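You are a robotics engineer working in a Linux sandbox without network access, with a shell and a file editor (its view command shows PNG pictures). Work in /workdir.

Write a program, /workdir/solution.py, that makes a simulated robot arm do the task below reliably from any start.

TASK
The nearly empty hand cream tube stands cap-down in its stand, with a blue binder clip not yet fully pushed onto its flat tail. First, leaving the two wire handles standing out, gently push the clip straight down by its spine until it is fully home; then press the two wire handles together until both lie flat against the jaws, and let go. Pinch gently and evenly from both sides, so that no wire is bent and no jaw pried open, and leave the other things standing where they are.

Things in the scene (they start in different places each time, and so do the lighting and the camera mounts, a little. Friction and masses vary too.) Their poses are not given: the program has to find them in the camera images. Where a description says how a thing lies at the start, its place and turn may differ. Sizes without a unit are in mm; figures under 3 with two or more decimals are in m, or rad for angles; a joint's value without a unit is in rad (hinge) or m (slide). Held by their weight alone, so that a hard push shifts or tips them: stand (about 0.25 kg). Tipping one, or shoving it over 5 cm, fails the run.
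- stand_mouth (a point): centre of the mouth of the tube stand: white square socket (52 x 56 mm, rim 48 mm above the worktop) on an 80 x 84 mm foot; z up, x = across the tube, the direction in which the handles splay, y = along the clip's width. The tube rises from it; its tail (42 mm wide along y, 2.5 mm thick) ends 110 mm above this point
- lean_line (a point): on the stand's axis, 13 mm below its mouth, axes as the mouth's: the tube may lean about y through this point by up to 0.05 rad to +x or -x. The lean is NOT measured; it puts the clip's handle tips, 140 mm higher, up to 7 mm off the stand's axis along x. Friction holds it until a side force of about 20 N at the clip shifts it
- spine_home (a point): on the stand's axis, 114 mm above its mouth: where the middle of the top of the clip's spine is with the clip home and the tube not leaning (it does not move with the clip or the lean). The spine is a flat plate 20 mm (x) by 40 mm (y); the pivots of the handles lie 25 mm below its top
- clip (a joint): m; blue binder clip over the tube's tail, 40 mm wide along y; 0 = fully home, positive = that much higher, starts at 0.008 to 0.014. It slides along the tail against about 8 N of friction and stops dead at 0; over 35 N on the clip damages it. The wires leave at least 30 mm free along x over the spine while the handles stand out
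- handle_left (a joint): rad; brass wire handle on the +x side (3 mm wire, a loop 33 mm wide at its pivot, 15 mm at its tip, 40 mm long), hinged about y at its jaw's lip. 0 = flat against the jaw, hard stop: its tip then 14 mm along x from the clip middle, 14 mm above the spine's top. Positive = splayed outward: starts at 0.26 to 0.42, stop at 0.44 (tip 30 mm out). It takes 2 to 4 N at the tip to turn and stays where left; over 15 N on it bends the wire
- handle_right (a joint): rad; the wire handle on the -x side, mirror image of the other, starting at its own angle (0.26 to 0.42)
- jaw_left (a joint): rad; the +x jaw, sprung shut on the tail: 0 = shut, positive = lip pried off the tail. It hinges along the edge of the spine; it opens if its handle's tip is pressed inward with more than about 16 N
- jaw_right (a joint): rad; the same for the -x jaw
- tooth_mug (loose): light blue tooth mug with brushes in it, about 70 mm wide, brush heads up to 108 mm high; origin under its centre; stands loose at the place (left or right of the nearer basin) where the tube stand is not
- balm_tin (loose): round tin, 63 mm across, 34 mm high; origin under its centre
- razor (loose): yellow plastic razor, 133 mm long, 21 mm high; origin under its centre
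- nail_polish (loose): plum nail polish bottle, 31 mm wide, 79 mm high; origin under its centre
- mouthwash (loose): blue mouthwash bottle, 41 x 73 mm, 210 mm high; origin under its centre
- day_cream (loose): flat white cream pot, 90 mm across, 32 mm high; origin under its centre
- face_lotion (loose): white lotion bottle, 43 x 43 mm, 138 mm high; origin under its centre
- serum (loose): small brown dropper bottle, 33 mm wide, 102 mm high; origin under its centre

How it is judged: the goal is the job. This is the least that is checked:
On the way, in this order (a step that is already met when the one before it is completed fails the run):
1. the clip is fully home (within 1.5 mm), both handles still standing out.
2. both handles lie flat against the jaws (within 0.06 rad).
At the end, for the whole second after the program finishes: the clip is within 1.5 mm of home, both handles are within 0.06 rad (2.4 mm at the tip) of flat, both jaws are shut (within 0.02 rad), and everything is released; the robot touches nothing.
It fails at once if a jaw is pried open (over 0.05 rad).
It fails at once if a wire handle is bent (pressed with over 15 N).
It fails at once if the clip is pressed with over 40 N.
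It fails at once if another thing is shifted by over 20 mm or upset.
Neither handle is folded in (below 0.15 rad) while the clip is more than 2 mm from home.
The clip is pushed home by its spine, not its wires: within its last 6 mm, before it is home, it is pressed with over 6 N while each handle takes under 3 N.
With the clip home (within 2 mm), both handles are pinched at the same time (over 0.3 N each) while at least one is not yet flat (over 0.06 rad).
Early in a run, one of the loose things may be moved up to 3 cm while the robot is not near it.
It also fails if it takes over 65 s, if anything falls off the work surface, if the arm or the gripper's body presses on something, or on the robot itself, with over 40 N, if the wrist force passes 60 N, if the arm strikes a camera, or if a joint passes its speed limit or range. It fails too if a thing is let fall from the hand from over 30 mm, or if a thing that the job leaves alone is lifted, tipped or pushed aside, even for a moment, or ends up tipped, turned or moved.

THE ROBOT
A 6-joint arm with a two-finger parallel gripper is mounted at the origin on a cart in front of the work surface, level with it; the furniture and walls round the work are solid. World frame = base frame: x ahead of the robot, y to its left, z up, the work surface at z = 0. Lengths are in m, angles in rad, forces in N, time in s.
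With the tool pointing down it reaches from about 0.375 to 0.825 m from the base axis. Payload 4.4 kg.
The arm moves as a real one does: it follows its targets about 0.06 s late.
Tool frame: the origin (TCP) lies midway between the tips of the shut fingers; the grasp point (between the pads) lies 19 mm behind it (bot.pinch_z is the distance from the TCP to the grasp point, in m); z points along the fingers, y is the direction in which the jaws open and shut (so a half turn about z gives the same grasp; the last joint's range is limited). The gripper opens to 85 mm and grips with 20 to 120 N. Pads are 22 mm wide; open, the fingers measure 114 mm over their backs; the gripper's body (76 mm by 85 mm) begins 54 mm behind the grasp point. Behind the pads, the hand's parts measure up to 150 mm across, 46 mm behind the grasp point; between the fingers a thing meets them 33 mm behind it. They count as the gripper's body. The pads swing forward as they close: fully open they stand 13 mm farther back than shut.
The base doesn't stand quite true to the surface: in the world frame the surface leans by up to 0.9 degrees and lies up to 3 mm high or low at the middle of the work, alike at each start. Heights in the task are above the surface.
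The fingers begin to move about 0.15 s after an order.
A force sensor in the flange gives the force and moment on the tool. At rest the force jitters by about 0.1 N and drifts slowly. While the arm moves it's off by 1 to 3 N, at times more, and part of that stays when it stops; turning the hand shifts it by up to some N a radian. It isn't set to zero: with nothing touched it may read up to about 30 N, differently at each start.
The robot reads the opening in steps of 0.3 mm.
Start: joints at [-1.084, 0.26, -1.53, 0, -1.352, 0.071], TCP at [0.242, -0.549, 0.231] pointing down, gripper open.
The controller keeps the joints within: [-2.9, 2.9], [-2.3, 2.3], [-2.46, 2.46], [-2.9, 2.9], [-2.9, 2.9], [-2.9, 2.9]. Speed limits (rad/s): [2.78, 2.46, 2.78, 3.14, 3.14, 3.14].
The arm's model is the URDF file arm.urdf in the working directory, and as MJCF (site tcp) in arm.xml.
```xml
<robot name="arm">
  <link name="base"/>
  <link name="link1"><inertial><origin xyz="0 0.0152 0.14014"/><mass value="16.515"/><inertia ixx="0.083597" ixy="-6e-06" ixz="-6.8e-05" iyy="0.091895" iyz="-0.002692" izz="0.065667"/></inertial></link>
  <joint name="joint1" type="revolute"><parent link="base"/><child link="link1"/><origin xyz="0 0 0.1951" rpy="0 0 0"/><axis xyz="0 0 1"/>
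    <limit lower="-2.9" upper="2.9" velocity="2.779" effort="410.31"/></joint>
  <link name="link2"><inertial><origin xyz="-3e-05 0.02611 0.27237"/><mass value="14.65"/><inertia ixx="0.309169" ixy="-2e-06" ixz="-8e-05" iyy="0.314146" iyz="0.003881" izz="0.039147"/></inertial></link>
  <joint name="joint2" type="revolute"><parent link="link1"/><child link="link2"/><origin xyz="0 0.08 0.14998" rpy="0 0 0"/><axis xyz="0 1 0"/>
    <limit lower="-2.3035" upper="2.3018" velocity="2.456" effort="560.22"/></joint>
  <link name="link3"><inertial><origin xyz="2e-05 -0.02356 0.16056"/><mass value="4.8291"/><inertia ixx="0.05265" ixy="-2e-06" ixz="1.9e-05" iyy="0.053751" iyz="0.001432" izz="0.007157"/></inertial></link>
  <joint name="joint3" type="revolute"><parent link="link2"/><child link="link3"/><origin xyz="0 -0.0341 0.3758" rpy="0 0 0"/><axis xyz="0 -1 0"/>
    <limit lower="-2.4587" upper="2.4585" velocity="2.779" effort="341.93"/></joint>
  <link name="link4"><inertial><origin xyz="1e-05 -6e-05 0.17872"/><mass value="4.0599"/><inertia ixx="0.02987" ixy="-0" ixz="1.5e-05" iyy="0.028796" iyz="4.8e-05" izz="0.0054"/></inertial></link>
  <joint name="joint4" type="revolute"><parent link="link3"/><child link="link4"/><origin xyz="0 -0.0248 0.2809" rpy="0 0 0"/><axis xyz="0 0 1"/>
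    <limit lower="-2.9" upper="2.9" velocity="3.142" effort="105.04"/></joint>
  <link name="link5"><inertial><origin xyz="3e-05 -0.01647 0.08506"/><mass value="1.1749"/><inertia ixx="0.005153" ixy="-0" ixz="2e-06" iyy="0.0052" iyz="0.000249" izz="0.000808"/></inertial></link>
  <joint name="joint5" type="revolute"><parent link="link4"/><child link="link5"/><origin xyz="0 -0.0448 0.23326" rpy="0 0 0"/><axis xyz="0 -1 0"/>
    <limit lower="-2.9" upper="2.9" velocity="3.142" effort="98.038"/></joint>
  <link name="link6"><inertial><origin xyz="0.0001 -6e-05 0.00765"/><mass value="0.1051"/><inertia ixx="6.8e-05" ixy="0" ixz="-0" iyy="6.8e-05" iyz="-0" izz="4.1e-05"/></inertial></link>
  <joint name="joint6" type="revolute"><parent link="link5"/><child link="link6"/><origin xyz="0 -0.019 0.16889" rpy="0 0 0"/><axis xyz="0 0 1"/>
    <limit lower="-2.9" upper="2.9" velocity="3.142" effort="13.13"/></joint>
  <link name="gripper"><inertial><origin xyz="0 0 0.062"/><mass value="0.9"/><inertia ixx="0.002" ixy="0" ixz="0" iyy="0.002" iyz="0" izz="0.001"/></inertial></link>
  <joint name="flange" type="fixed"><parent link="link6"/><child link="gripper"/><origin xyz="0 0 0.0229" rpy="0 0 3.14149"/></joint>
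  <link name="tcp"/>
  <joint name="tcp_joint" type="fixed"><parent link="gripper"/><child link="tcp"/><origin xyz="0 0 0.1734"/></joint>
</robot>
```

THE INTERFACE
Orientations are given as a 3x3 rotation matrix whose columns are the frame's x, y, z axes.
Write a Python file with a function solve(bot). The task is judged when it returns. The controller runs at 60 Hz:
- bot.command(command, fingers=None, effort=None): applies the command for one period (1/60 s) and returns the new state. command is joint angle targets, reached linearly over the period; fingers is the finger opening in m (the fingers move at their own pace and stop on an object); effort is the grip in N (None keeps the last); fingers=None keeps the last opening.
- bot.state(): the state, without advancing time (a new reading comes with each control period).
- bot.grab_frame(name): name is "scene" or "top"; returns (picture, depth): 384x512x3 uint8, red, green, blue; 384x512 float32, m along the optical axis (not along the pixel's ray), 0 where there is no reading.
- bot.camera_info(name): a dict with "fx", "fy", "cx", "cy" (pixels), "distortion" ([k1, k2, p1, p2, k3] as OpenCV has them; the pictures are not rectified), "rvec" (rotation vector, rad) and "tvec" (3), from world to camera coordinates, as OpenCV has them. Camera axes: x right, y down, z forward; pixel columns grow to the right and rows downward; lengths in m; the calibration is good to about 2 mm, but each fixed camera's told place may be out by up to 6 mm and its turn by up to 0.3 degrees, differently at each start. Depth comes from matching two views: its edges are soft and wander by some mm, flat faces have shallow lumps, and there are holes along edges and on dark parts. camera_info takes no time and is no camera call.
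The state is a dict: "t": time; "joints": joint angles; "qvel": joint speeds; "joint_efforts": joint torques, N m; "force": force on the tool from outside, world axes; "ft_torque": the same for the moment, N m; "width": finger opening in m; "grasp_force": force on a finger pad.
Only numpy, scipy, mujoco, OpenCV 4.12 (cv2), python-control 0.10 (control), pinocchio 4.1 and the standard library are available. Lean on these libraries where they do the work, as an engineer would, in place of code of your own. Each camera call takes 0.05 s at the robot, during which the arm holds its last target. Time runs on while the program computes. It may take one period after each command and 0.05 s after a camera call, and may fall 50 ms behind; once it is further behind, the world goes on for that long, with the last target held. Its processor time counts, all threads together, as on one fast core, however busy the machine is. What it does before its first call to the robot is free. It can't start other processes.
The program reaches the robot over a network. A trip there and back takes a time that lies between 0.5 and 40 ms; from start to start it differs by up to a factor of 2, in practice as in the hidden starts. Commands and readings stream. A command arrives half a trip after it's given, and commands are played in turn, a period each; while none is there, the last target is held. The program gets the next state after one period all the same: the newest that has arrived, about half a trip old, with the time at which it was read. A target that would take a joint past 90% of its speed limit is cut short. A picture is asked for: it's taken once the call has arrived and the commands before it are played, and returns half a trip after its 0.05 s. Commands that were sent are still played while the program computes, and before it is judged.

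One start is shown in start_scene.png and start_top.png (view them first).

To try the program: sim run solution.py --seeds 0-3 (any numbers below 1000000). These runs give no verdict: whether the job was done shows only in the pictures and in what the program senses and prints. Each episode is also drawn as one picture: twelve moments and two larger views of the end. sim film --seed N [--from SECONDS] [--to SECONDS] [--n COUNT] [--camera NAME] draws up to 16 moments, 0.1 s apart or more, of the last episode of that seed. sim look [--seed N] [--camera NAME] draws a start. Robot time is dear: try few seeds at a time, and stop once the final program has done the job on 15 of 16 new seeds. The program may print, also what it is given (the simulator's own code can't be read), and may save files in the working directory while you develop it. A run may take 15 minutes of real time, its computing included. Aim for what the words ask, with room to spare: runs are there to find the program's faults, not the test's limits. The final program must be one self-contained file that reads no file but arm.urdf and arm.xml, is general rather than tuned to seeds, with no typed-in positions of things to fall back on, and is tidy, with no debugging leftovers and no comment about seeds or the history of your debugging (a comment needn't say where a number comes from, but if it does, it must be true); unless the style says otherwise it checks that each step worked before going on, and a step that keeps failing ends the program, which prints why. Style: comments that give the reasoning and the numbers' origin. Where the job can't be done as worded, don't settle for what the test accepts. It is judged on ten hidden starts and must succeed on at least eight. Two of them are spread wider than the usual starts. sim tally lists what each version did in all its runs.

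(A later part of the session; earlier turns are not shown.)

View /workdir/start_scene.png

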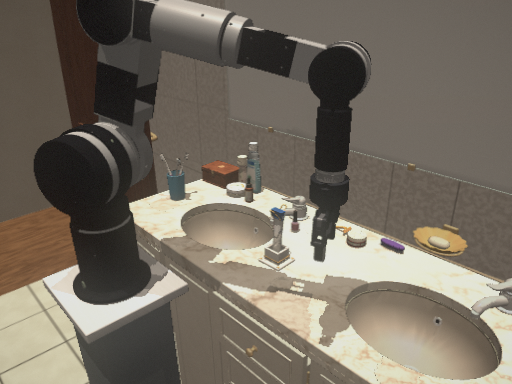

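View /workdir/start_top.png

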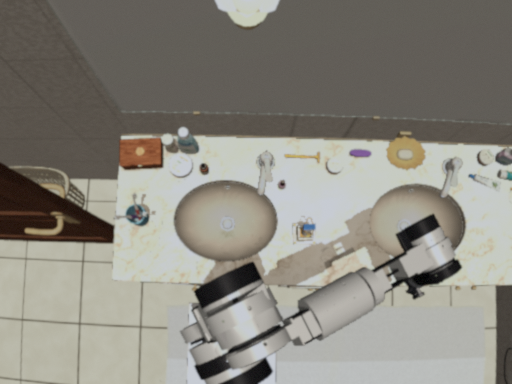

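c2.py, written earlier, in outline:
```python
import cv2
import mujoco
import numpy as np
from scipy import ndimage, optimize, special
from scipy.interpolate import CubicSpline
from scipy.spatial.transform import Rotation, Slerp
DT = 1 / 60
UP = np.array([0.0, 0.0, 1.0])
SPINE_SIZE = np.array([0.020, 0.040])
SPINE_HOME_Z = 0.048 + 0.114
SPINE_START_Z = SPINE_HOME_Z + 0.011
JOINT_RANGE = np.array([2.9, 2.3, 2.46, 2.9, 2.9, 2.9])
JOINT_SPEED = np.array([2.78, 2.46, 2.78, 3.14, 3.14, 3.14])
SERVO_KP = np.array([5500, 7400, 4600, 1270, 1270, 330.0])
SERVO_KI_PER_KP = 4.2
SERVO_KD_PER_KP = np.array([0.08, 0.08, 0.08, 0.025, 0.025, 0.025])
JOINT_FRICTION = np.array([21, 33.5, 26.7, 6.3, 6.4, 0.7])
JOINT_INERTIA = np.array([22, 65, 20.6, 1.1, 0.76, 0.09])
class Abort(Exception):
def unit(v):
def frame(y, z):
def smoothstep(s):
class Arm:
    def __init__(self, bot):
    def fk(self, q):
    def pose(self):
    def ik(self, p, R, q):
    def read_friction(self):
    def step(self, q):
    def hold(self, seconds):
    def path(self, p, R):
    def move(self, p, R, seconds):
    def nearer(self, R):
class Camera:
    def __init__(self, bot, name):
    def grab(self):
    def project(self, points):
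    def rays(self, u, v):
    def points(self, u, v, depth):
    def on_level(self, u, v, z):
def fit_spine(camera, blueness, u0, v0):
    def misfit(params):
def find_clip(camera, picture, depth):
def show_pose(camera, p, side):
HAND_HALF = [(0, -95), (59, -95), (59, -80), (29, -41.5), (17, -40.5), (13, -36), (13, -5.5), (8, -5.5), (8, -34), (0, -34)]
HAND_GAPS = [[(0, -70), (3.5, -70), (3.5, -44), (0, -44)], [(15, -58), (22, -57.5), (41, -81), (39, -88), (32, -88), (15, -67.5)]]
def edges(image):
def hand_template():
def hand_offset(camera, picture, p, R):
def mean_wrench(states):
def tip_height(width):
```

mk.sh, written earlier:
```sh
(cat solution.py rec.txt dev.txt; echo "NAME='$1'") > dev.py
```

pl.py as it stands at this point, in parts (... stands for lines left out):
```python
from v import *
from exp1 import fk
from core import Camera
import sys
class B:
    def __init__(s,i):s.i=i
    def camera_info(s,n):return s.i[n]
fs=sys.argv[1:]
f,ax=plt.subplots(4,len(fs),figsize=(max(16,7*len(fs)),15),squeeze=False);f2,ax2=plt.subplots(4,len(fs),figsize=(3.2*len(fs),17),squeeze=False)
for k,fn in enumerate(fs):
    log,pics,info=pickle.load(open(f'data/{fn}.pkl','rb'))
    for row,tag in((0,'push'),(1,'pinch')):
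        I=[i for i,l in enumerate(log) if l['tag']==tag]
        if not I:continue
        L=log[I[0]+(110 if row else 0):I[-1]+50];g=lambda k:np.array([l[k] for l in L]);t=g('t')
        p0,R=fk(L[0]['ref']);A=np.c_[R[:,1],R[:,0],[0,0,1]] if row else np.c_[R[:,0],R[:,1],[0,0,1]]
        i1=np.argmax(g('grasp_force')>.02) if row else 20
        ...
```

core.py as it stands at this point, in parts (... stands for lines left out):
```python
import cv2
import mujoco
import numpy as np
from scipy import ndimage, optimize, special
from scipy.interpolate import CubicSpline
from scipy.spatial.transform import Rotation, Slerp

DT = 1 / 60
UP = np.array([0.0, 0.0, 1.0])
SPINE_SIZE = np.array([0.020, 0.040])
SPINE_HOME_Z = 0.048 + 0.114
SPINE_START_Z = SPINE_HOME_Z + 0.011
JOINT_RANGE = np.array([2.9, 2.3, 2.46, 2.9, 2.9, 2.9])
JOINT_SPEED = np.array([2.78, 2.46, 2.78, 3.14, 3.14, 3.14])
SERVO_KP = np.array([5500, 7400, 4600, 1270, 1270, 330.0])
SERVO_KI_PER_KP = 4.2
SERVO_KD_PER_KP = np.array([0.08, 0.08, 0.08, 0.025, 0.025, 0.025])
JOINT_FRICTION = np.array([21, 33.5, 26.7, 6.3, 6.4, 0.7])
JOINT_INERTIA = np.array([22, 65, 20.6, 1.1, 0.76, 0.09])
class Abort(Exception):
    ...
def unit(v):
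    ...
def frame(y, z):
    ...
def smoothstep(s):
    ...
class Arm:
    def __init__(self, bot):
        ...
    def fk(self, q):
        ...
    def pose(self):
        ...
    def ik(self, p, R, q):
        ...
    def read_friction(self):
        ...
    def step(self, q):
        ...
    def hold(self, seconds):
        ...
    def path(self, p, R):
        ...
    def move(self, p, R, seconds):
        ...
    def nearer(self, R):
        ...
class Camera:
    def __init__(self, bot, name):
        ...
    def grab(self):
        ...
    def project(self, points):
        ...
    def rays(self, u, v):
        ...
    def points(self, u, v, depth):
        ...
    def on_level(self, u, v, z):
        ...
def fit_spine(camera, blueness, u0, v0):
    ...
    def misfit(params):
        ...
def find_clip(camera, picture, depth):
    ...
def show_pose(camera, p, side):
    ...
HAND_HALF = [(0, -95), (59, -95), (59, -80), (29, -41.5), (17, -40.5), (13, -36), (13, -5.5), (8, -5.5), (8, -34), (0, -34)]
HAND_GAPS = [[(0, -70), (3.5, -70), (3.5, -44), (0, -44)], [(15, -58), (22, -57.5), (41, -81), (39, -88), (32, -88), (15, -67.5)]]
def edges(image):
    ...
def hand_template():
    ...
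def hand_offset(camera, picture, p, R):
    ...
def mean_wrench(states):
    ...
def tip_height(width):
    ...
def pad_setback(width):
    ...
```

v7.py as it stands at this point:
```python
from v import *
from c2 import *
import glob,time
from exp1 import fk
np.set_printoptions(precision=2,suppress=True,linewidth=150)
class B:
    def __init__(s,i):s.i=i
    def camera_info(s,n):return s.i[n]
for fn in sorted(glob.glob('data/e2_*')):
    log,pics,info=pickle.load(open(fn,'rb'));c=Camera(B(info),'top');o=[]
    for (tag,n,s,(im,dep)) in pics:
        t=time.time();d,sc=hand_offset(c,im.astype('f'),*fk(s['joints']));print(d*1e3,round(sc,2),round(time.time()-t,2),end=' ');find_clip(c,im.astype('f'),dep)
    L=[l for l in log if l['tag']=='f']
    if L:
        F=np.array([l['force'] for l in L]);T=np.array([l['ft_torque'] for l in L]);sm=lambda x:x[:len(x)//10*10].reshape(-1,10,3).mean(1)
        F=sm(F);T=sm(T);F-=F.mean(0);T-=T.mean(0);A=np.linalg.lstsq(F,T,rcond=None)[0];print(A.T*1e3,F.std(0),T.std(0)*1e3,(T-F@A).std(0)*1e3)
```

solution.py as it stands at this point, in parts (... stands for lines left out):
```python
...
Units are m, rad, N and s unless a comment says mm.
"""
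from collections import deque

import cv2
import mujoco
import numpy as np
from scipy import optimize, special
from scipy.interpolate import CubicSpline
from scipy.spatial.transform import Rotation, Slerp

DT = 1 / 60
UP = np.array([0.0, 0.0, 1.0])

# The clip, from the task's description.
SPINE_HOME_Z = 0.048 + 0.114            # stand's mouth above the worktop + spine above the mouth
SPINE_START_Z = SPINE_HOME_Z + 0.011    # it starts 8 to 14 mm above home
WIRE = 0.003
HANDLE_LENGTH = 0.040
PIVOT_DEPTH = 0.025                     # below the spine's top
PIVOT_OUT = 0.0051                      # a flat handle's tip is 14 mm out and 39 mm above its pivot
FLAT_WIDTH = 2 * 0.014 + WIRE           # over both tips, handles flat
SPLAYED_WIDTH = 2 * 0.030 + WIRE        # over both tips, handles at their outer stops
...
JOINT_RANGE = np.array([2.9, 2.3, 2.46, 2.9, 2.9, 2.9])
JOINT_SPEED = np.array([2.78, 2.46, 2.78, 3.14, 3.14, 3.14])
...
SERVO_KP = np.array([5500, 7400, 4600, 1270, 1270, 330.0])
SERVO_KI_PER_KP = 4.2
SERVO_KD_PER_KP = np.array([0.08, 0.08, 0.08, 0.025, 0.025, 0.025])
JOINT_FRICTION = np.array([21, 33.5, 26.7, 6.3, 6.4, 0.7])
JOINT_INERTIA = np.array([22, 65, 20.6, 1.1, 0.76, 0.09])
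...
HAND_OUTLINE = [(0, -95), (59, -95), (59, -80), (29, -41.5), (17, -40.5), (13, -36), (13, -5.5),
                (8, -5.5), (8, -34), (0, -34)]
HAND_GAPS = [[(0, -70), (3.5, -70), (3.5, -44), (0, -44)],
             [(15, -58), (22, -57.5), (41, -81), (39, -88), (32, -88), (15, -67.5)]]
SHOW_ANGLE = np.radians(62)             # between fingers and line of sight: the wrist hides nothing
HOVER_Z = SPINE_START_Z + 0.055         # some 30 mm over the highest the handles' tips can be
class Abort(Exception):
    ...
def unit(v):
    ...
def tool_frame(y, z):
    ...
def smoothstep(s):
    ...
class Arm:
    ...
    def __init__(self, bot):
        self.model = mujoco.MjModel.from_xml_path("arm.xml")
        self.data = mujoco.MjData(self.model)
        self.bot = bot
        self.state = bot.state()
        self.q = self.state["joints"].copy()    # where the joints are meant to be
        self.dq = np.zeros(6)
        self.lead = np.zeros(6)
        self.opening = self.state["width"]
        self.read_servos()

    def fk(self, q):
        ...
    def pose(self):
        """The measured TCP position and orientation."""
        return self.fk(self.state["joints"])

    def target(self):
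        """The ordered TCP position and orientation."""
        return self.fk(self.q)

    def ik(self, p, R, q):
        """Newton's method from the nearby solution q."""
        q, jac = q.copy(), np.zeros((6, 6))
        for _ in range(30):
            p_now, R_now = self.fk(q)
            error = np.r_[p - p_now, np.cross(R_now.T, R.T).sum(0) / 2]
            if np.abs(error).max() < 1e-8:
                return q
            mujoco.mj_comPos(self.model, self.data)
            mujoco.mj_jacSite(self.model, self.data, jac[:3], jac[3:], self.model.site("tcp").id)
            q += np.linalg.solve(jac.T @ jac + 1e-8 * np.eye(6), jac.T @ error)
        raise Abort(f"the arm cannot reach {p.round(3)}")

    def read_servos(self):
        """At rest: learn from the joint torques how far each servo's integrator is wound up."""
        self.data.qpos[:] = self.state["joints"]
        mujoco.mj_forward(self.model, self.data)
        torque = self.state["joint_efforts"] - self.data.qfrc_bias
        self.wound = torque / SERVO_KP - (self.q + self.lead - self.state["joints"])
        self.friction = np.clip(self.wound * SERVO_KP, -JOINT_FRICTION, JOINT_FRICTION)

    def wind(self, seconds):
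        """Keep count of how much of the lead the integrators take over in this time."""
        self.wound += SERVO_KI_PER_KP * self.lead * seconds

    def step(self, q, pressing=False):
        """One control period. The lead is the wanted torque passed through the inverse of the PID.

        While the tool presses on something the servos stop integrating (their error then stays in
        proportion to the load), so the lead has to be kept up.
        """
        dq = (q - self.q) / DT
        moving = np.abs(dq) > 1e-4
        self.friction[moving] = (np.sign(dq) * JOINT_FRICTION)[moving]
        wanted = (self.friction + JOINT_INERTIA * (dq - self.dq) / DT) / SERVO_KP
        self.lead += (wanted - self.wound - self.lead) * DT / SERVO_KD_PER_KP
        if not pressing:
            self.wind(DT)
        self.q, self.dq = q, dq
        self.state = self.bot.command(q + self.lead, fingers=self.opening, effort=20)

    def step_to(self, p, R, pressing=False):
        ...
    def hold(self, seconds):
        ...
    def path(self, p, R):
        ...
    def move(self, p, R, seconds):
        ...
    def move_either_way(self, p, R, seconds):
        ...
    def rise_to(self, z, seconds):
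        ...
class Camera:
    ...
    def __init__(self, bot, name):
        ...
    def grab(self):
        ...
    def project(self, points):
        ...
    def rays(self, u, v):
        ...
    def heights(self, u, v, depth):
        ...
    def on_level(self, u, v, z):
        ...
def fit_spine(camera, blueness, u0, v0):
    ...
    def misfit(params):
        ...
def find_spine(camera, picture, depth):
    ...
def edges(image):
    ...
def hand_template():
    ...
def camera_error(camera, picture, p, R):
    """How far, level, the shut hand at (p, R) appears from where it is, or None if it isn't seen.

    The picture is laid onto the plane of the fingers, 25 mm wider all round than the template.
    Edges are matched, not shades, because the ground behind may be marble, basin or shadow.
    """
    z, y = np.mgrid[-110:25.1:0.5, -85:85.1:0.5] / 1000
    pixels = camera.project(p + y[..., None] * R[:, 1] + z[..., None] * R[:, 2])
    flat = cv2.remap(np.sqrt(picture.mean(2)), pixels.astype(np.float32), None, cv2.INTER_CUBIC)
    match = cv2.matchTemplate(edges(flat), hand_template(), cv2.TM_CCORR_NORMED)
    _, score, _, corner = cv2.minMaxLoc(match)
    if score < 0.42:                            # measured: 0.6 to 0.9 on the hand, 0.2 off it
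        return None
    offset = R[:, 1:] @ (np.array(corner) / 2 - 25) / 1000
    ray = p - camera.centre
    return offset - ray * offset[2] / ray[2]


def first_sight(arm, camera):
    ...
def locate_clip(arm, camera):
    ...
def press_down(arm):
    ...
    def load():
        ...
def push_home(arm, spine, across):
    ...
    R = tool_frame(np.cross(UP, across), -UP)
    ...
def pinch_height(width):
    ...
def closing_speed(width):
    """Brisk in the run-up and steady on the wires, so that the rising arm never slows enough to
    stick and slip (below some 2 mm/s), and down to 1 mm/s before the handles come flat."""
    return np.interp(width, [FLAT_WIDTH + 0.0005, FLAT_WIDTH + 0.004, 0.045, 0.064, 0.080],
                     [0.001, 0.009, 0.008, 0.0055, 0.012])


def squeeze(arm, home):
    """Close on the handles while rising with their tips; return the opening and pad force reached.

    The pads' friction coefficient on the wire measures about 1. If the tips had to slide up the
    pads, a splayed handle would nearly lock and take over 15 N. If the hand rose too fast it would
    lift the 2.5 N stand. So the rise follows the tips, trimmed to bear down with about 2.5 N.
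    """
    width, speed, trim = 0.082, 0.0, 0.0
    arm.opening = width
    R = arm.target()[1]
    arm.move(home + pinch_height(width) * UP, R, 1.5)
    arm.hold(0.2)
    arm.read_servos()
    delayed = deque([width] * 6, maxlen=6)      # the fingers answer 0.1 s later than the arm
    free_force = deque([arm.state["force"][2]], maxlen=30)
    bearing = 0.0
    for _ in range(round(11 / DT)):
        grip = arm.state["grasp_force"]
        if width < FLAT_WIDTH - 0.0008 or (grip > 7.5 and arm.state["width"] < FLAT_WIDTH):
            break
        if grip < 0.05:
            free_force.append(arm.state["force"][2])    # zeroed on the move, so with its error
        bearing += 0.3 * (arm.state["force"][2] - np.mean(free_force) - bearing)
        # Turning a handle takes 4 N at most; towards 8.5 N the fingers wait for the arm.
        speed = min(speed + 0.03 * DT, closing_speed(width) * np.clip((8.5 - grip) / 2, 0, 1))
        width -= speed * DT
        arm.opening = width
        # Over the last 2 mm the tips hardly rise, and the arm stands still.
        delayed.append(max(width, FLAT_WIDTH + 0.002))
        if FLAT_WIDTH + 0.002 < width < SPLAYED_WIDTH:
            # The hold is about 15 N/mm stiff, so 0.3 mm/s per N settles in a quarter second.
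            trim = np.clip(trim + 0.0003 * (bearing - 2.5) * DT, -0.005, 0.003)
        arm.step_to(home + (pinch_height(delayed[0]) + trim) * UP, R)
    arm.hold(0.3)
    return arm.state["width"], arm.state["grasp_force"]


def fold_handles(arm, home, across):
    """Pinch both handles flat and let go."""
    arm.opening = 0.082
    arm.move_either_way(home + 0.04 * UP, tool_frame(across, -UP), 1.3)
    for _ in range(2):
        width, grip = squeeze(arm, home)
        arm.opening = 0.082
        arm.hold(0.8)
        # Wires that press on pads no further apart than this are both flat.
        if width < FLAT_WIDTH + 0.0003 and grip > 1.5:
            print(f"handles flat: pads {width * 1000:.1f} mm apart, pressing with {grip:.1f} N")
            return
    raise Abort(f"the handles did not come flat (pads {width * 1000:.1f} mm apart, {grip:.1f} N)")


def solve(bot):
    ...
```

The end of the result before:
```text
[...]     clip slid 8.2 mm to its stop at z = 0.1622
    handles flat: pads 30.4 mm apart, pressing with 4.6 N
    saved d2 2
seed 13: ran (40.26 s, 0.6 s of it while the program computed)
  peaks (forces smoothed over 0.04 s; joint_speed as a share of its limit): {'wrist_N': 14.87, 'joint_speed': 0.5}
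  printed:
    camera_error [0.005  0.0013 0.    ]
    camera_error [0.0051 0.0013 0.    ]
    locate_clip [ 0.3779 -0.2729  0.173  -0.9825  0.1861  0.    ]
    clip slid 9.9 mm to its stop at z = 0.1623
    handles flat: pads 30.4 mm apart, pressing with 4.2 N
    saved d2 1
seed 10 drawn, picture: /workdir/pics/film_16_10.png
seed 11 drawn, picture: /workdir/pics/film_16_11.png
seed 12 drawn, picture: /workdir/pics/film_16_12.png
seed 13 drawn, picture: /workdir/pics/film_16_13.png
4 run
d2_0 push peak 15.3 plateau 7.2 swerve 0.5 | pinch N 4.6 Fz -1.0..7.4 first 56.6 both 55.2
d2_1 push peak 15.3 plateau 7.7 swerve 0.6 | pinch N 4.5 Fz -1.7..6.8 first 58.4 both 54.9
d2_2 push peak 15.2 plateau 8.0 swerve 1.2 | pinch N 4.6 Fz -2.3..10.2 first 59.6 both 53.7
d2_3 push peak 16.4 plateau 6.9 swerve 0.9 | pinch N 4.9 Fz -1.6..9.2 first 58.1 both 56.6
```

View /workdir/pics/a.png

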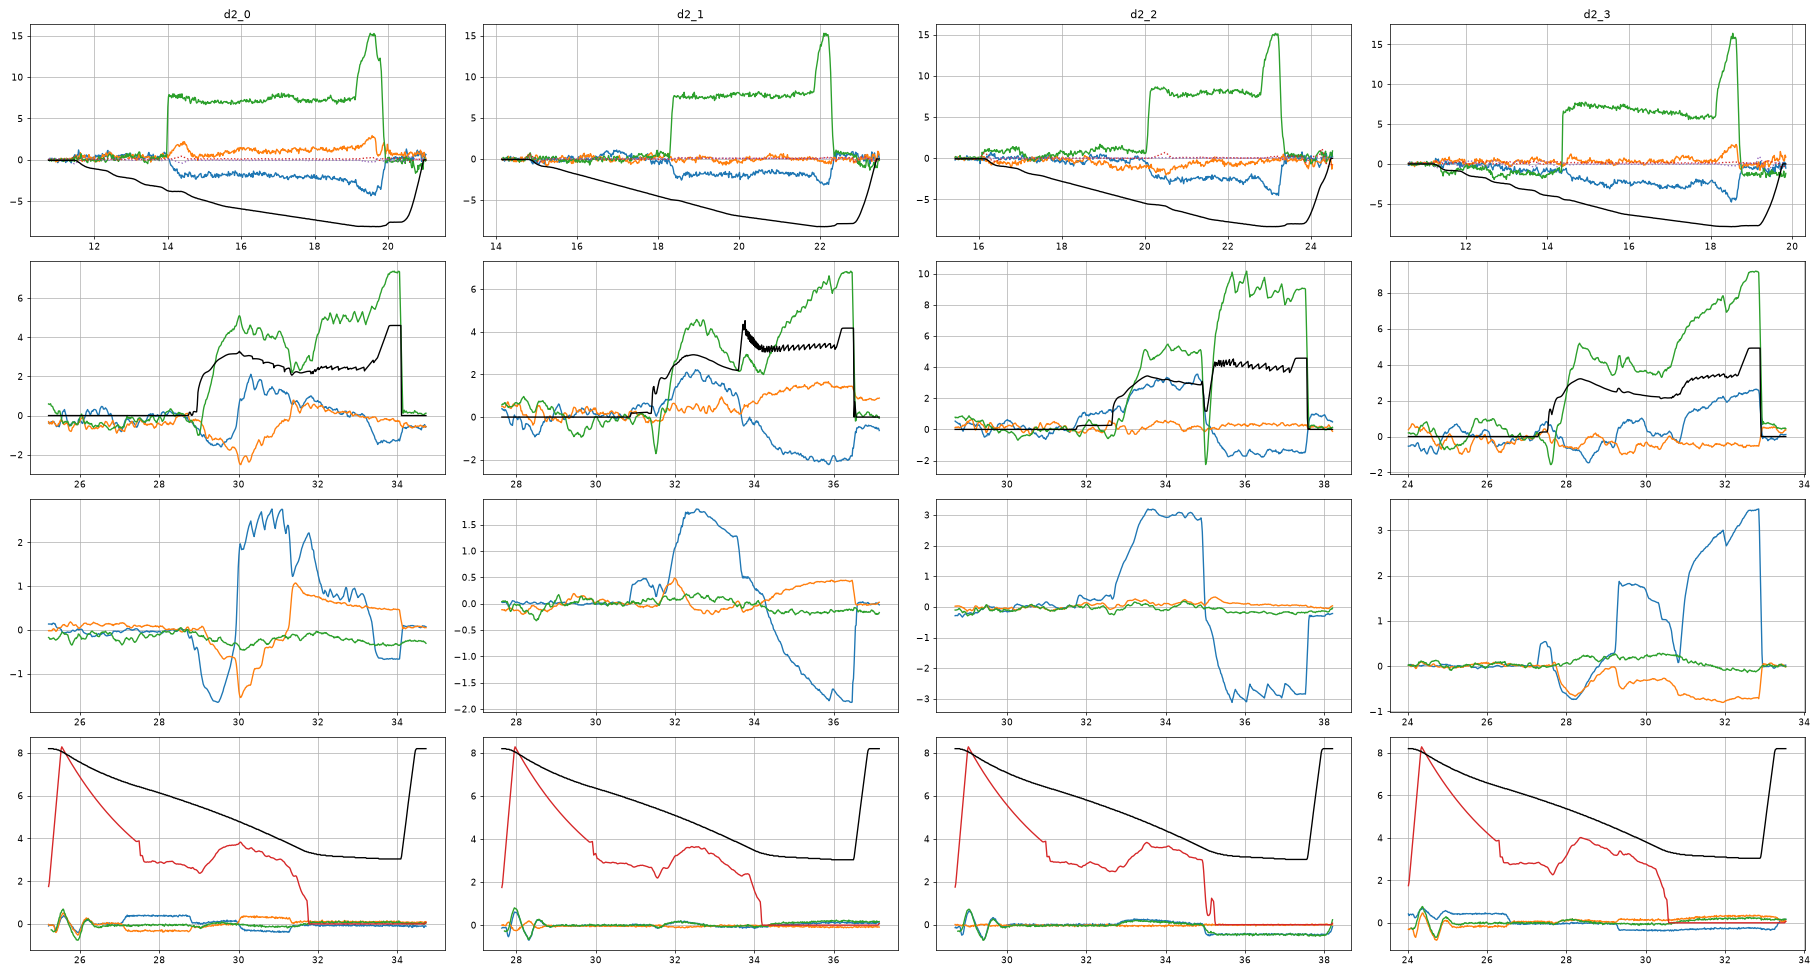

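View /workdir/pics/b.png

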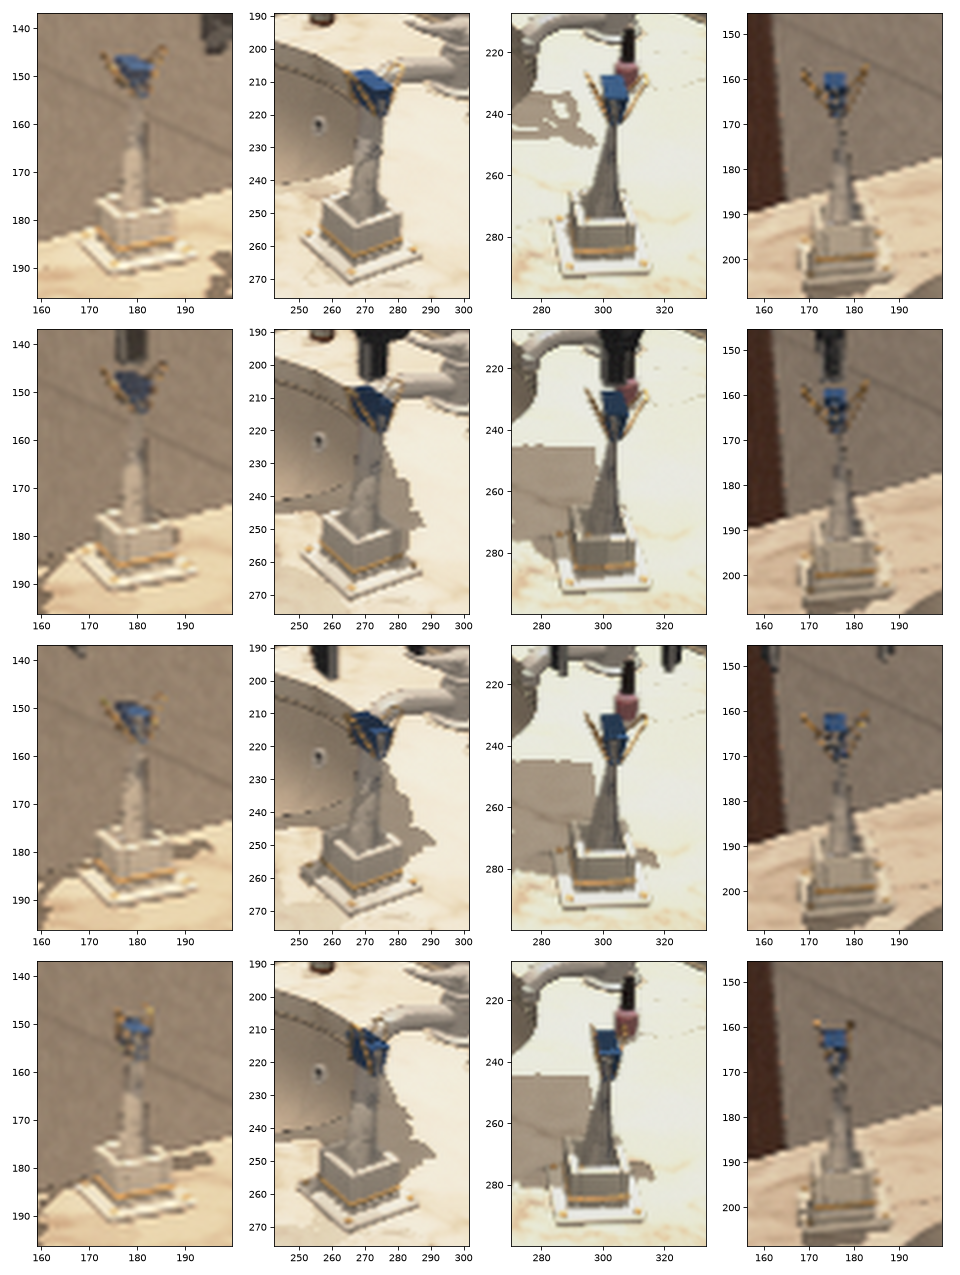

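```bash
cd /workdir; cp solution.py sol_v2.py; python3 - <<'E'
s=open('solution.py').read()
def rep(a,b):
    global s
    assert s.count(a)==1,a
    s=s.replace(a,b)
a=s.index('def squeeze');b=s.index('def fold_handles')
s=s[:a]+'''def pinch_loads(state, across):
    """Upward and sideways force on the pads, not yet zeroed.

    The sensor's moving error acts within some 60 mm of the flange and the wires act 162 mm below
    it, so the moment gives the side force with a third of the error of the force reading.
    """
    return np.array([state["force"][2], np.cross(UP, state["ft_torque"]) @ across / 0.162])


def squeeze(arm, home):
    """Close on the handles while moving with their tips; return the opening and pad force reached.

    The pads' friction coefficient on the wire measures about 1. If the tips had to slide up the
    pads, a splayed handle would nearly lock and take over 15 N. If the hand rose too fast it would
    lift the 2.5 N stand. So the rise follows the tips, trimmed to bear down with about 2.5 N.
    The handles differ in angle and stiffness, and 0.6 N at their tips rocks the stand. So the
    hand also gives way sideways, which makes the two pads press alike.
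    """
    width = arm.opening = 0.082
    R = arm.target()[1]
    across = R[:, 1]
    arm.move(home + pinch_height(width) * UP, R, 1.5)
    arm.hold(0.2)
    arm.read_servos()
    # Joints 1 and 5 do the giving way, so that joints 2 and 3 can rise without reversing.
    sidestep = np.zeros(6)
    sidestep[[0, 4]] = np.linalg.solve(arm.jacobian(arm.q)[:2, [0, 4]], across[:2])
    delayed = deque([width] * 6, maxlen=6)      # the fingers answer 0.1 s later than the arm
    free = deque([pinch_loads(arm.state, across)], maxlen=30)
    loads = np.zeros(2)
    speed = trim = aside = 0.0
    for _ in range(round(11 / DT)):
        grip = arm.state["grasp_force"]
        if width < FLAT_WIDTH - 0.0008 or (grip > 7.5 and arm.state["width"] < FLAT_WIDTH):
            break
        reading = pinch_loads(arm.state, across)
        if grip < 0.05:
            free.append(reading)                # zeroed on the move, with the error that brings
        loads += 0.4 * (reading - np.mean(free, axis=0) - loads)
        bearing, side = loads

        # Turning a handle takes 4 N at most; towards 8.5 N the fingers wait for the arm.
        speed = min(speed + 0.03 * DT, closing_speed(width) * np.clip((8.5 - grip) / 2, 0, 1))
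        width = arm.opening = width - speed * DT
        # Over the last 2 mm the tips hardly rise, and the arm keeps its height.
        delayed.append(max(width, FLAT_WIDTH + 0.002))
        if FLAT_WIDTH + 0.002 < width < SPLAYED_WIDTH:
            # The hold is about 15 N/mm stiff, so 0.3 mm/s per N settles in a quarter second.
            trim = np.clip(trim + 0.0003 * (bearing - 2.5) * DT, -0.005, 0.003)
        if grip >= 0.05:
            # At half the closing speed one pad stands still: there is no call to go faster. One
            # handle folding alone takes the middle 8 mm aside.
            give = np.clip(0.0025 * (side - np.clip(side, -0.15, 0.15)), -speed / 2, speed / 2)
            aside = np.clip(aside + give * DT, -0.008, 0.008)
        p = home + (pinch_height(delayed[0]) + trim) * UP
        arm.step(arm.ik(p, R, arm.q) + aside * sidestep)
    arm.hold(0.3)
    return arm.state["width"], arm.state["grasp_force"]


'''+s[b:]
rep('''        q, jac = q.copy(), np.zeros((6, 6))
''','')
rep('''            mujoco.mj_comPos(self.model, self.data)
            mujoco.mj_jacSite(self.model, self.data, jac[:3], jac[3:], self.model.site("tcp").id)
            q += np.linalg''','''            jac = self.jacobian(q)
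            q = q + np.linalg''')
rep('''    def ik(self''','''    def jacobian(self, q):
        self.fk(q)
        mujoco.mj_comPos(self.model, self.data)
        jac = np.zeros((6, 6))
        mujoco.mj_jacSite(self.model, self.data, jac[:3], jac[3:], self.model.site("tcp").id)
        return jac

    def ik(self''')
open('solution.py','w').write(s)
s=open('dev.txt').read()
rep("try:_solve(b);sc.grab()","""try:
        _solve(b);sc.grab();a=b.arm;b.tag='check';a.rise_to(.33,.8);q0=a.q.copy();d=np.zeros(6);d[0]=-1.2-q0[0]
        for x in smoothstep(np.linspace(0,1,110)):a.step(q0+d*x)
        a.hold(.2);c=Camera(b,'top');c.grab()""")
open('dev.txt','w').write(s)
E
cat > sh.py <<'E'
from solution import *
import pickle,sys
class B:
    def __init__(s,i):s.i=i
    def camera_info(s,n):return s.i[n]
for fn in sys.argv[1:]:
    log,pics,info=pickle.load(open(f'data/{fn}.pkl','rb'));c=Camera(B(info),'top');T=[p[3] for p in pics if p[1]=='top']
    sp,yaw=find_spine(c,T[0][0].astype('f'),T[0][1])
    # foot rim, rectified, before and after
    x,y=np.mgrid[-60:60.1,-60:60.1]/1e3;P=np.dstack([x+sp[0],y+sp[1],0*x+.005]);uv=c.project(P).astype('f')
    u0=c.project(sp);mask=(np.linalg.norm(uv-u0,axis=2)>10)&(np.hypot(x,y)<.058)
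    A,Bb=[cv2.remap(t[0].astype('f').mean(2),uv,None,cv2.INTER_CUBIC) for t in(T[0],T[-1])]
    cc,W=cv2.findTransformECC(A,Bb,np.eye(2,3,dtype='f'),cv2.MOTION_EUCLIDEAN,(3,100,1e-6),mask.astype('u1'),3)
    d=W@[60,60,1]-60;print(fn,'stand shift mm',np.hypot(*d).round(1),'turn deg',np.degrees(np.arcsin(W[1,0])).round(1),'corr',round(cc,3))
E
sh mk.sh d3; sim run dev.py --seeds 11-13; python3 pl.py d3_0 d3_1 d3_2; python3 sh.py d3_0 d3_1 d3_2
```

View /workdir/pics/a.png

```text
seed 11: ran (49.31 s, 10.51 s of it while the program computed)
  peaks (forces smoothed over 0.04 s; joint_speed as a share of its limit): {'wrist_N': 14.8, 'joint_speed': 0.72}
  printed:
    camera_error [-0.0081 -0.0015  0.    ]
    camera_error [-0.0086 -0.002  -0.    ]
    locate_clip [ 0.3908  0.2951  0.173  -0.8876  0.4605  0.    ]
    clip slid 10.3 mm to its stop at z = 0.1635
    handles flat: pads 30.4 mm apart, pressing with 4.9 N
    saved d3 0
seed 12: ran (47.4 s, 3.57 s of it while the program computed)
  peaks (forces smoothed over 0.04 s; joint_speed as a share of its limit): {'wrist_N': 15.76, 'joint_speed': 0.5}
  printed:
    camera_error [0.     0.0049 0.    ]
    camera_error [0.     0.0045 0.    ]
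    locate_clip [ 0.3658 -0.3904  0.173  -0.7844  0.6203  0.    ]
    clip slid 8.2 mm to its stop at z = 0.1621
    handles flat: pads 30.4 mm apart, pressing with 4.6 N
    saved d3 2
seed 13: ran (44.03 s, 1.48 s of it while the program computed)
  peaks (forces smoothed over 0.04 s; joint_speed as a share of its limit): {'wrist_N': 14.56, 'joint_speed': 0.5}
  printed:
    camera_error [0.005  0.0013 0.    ]
    camera_error [0.0051 0.0013 0.    ]
    locate_clip [ 0.3779 -0.2729  0.173  -0.9827  0.1854  0.    ]
    clip slid 9.8 mm to its stop at z = 0.1623
    handles flat: pads 30.4 mm apart, pressing with 4.1 N
    saved d3 1
seed 11 drawn, picture: /workdir/pics/film_19_11.png
seed 12 drawn, picture: /workdir/pics/film_19_12.png
seed 13 drawn, picture: /workdir/pics/film_19_13.png
3 run
d3_0 push peak 15.2 plateau 8.0 swerve 0.6 | pinch N 4.9 Fz -1.2..9.1 first 58.4 both 56.6
d3_1 push peak 15.5 plateau 8.5 swerve 0.6 | pinch N 4.6 Fz -1.2..4.3 first 58.4 both 54.9
d3_2 push peak 15.4 plateau 7.1 swerve 0.7 | pinch N 4.6 Fz -0.7..9.3 first 59.6 both 53.7
d3_0 stand shift mm 0.9 turn deg -0.1 corr 0.995
d3_1 stand shift mm 0.6 turn deg -0.4 corr 0.963
Traceback (most recent call last):
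  File "/workdir/sh.py", line 8, in <module>
    sp,yaw=find_spine(c,T[0][0].astype('f'),T[0][1])
    ^^^^^^
TypeError: cannot unpack non-iterable NoneType object
```

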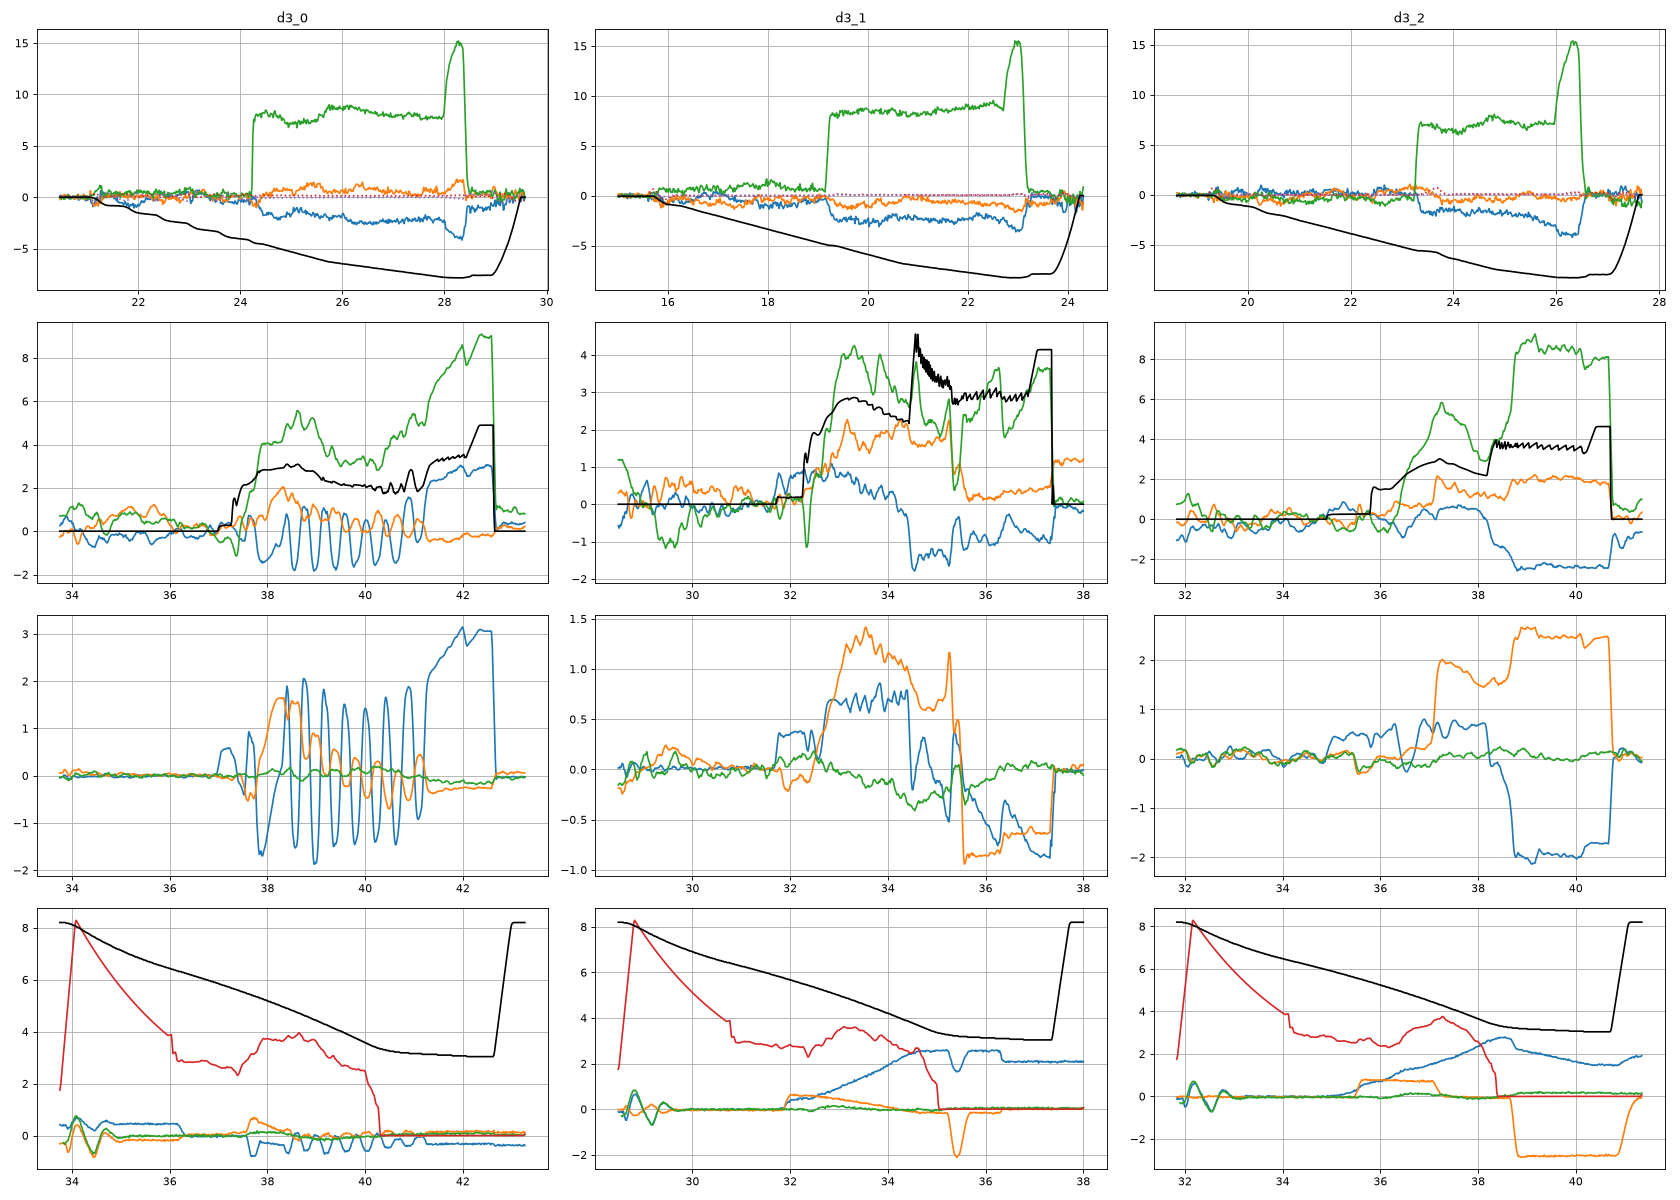

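View /workdir/pics/a.png

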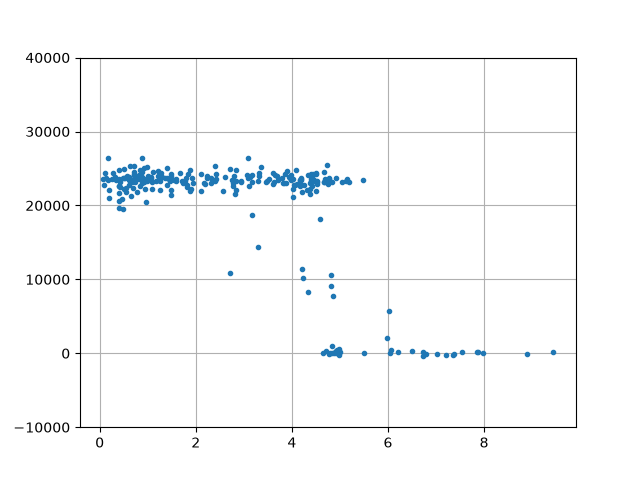

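```bash
cd /workdir; python3 - <<'E'
s=open('solution.py').read()
def rep(a,b):
    global s
    assert s.count(a)==1,a
    s=s.replace(a,b)
rep('from scipy import optimize, special','from scipy import ndimage, optimize, special')
rep('DT = 1 / 60\n','cv2.setNumThreads(1)                    # the time of every thread counts against the run\n\nDT = 1 / 60\n')
rep('''    z, y = np.mgrid[-110:25.1:0.5, -85:85.1:0.5] / 1000
    pixels = camera.project(p + y[..., None] * R[:, 1] + z[..., None] * R[:, 2])
    flat = cv2.remap(np.sqrt(picture.mean(2)), pixels.astype(np.float32), None, cv2.INTER_CUBIC)
''','''    z, y = np.mgrid[-110:26:5, -85:86:5] / 1000
    coarse = camera.project(p + y[..., None] * R[:, 1] + z[..., None] * R[:, 2]).astype(np.float32)
    zoom = (10 * (np.array(z.shape) - 1) + 1) / z.shape         # from 5 mm to 0.5 mm
    u, v = (ndimage.zoom(coarse[..., k], zoom, order=1, mode="nearest") for k in (0, 1))
    flat = cv2.remap(np.sqrt(picture.mean(2)), u, v, cv2.INTER_CUBIC)
''')
rep('''    def read_servos(self):
        """At rest: learn from the joint torques how far each servo's integrator is wound up."""''','''    def read_servos(self, joints=slice(None)):
        """Learn from the torques of these resting joints how far their integrators are wound up."""''')
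rep('''        self.wound = torque / SERVO_KP - (self.q + self.lead - self.state["joints"])
        self.friction = np.clip(self.wound * SERVO_KP, -JOINT_FRICTION, JOINT_FRICTION)
''','''        self.wound[joints] = (torque / SERVO_KP - (self.q + self.lead - self.state["joints"]))[joints]
        self.friction[joints] = np.clip(self.wound * SERVO_KP, -JOINT_FRICTION, JOINT_FRICTION)[joints]
''')
rep('''        self.lead = np.zeros(6)
''','''        self.lead = np.zeros(6)                 # added to the targets
        self.wound = np.zeros(6)                # integrators' torques, divided by SERVO_KP
        self.friction = np.zeros(6)             # friction torques being supplied
''')
rep('''        While the tool presses on something the servos stop integrating (their error then stays in
        proportion to the load), so the lead has to be kept up.''','''        While the tool presses on something the servos stop integrating (logs show this from 5 N
        up), so the lead has to be kept up.''')
rep('''            free.append(reading)                # zeroed on the move, with the error that brings
''','''            free.append(reading)                # zeroed on the move, with the error that brings
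            if aside == 0:
                arm.read_servos(0)              # joint 1 rests, and its integrator drifts
''')
rep('''        if grip >= 0.05:
''','''        pressing = np.hypot(bearing, side) > 5
        if grip >= 0.05 and not pressing:
''')
rep("0.0025 * (side - np.clip(side, -0.15, 0.15))","0.0016 * (side - np.clip(side, -0.25, 0.25))")
rep("+ aside * sidestep)","+ aside * sidestep, pressing)")
rep("(bearing - 2.5)","(bearing - 1.5)")
rep("bear down with about 2.5 N","bear down with a few newtons")
open('solution.py','w').write(s)
E
sed -i 's/^from c2 import/from solution import/; s/d,sc=hand_offset\(.*\);print.*$/d=camera_error\1;print(None if d is None else d*1e3,round(time.time()-t,3));t=time.time();find_spine(c,im.astype("f"),dep);print("   ",round(time.time()-t,3),end=" ")/' v7.py; python3 v7.py | head -8
sh mk.sh d4; sim run dev.py --seeds 11-14 | grep -v camera_err; python3 pl.py d4_0 d4_1 d4_2 d4_3; python3 sh.py d4_0 d4_1 d4_2 d4_3
```

View /workdir/pics/a.png

```text
None 0.05
    0.017 [-5.58 -0.12  0.  ] 0.032
    0.013 [-5.1 -0.6  0. ] 0.032
    0.015 [-5.58 -0.57  0.  ] 0.031
    0.013 [-6.59  1.3   0.  ] 0.033
    0.008 [-6.08  0.87 -0.  ] 0.035
    0.015 None 0.031
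    0.013 [ 2.54 -2.17  0.  ] 0.029
seed 11: ran (39.1 s, 0.2 s of it while the program computed)
  peaks (forces smoothed over 0.04 s; joint_speed as a share of its limit): {'wrist_N': 17.67, 'joint_speed': 0.72}
  printed:
    locate_clip [ 0.3908  0.2951  0.173  -0.8879  0.4601  0.    ]
    clip slid 10.4 mm to its stop at z = 0.1634
    handles flat: pads 30.4 mm apart, pressing with 4.7 N
    saved d4 0
seed 12: ran (43.97 s, 0.16 s of it while the program computed)
  peaks (forces smoothed over 0.04 s; joint_speed as a share of its limit): {'wrist_N': 16.28, 'joint_speed': 0.5}
  printed:
    locate_clip [ 0.3657 -0.3904  0.173  -0.7842  0.6205  0.    ]
    clip slid 8.1 mm to its stop at z = 0.1622
    handles flat: pads 30.4 mm apart, pressing with 4.5 N
    saved d4 2
seed 13: ran (42.75 s, 0.13 s of it while the program computed)
  peaks (forces smoothed over 0.04 s; joint_speed as a share of its limit): {'wrist_N': 15.91, 'joint_speed': 0.5}
  printed:
    locate_clip [ 0.3779 -0.2729  0.173  -0.9823  0.1872  0.    ]
    clip slid 9.9 mm to its stop at z = 0.1623
    handles flat: pads 30.4 mm apart, pressing with 4.2 N
    saved d4 1
seed 14: ran (42.16 s, 0.06 s of it while the program computed)
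  peaks (forces smoothed over 0.04 s; joint_speed as a share of its limit): {'wrist_N': 14.99, 'joint_speed': 0.5}
  printed:
    locate_clip [ 0.5773 -0.3023  0.173  -0.8897 -0.4566  0.    ]
    clip slid 12.6 mm to its stop at z = 0.1600
    handles flat: pads 30.4 mm apart, pressing with 5.0 N
    saved d4 3
seed 11 drawn, picture: /workdir/pics/film_23_11.png
seed 12 drawn, picture: /workdir/pics/film_23_12.png
seed 13 drawn, picture: /workdir/pics/film_23_13.png
seed 14 drawn, picture: /workdir/pics/film_23_14.png
4 run
d4_0 push peak 16.0 plateau 7.1 swerve 0.9 | pinch N 4.7 Fz -1.4..7.4 first 57.5 both 56.6
d4_1 push peak 15.4 plateau 7.2 swerve 0.6 | pinch N 4.2 Fz -1.4..6.3 first 58.4 both 54.9
d4_2 push peak 15.3 plateau 7.3 swerve 0.7 | pinch N 4.5 Fz -2.4..8.7 first 59.6 both 53.7
d4_3 push peak 14.4 plateau 7.6 swerve 0.5 | pinch N 5.0 Fz -2.1..7.2 first 59.3 both 54.0
d4_0 stand shift mm 0.3 turn deg 0.1 corr 0.997
d4_1 stand shift mm 1.5 turn deg 0.2 corr 0.946
d4_2 stand shift mm 1.7 turn deg 0.1 corr 0.989
d4_3 stand shift mm 0.8 turn deg -0.5 corr 0.848
```

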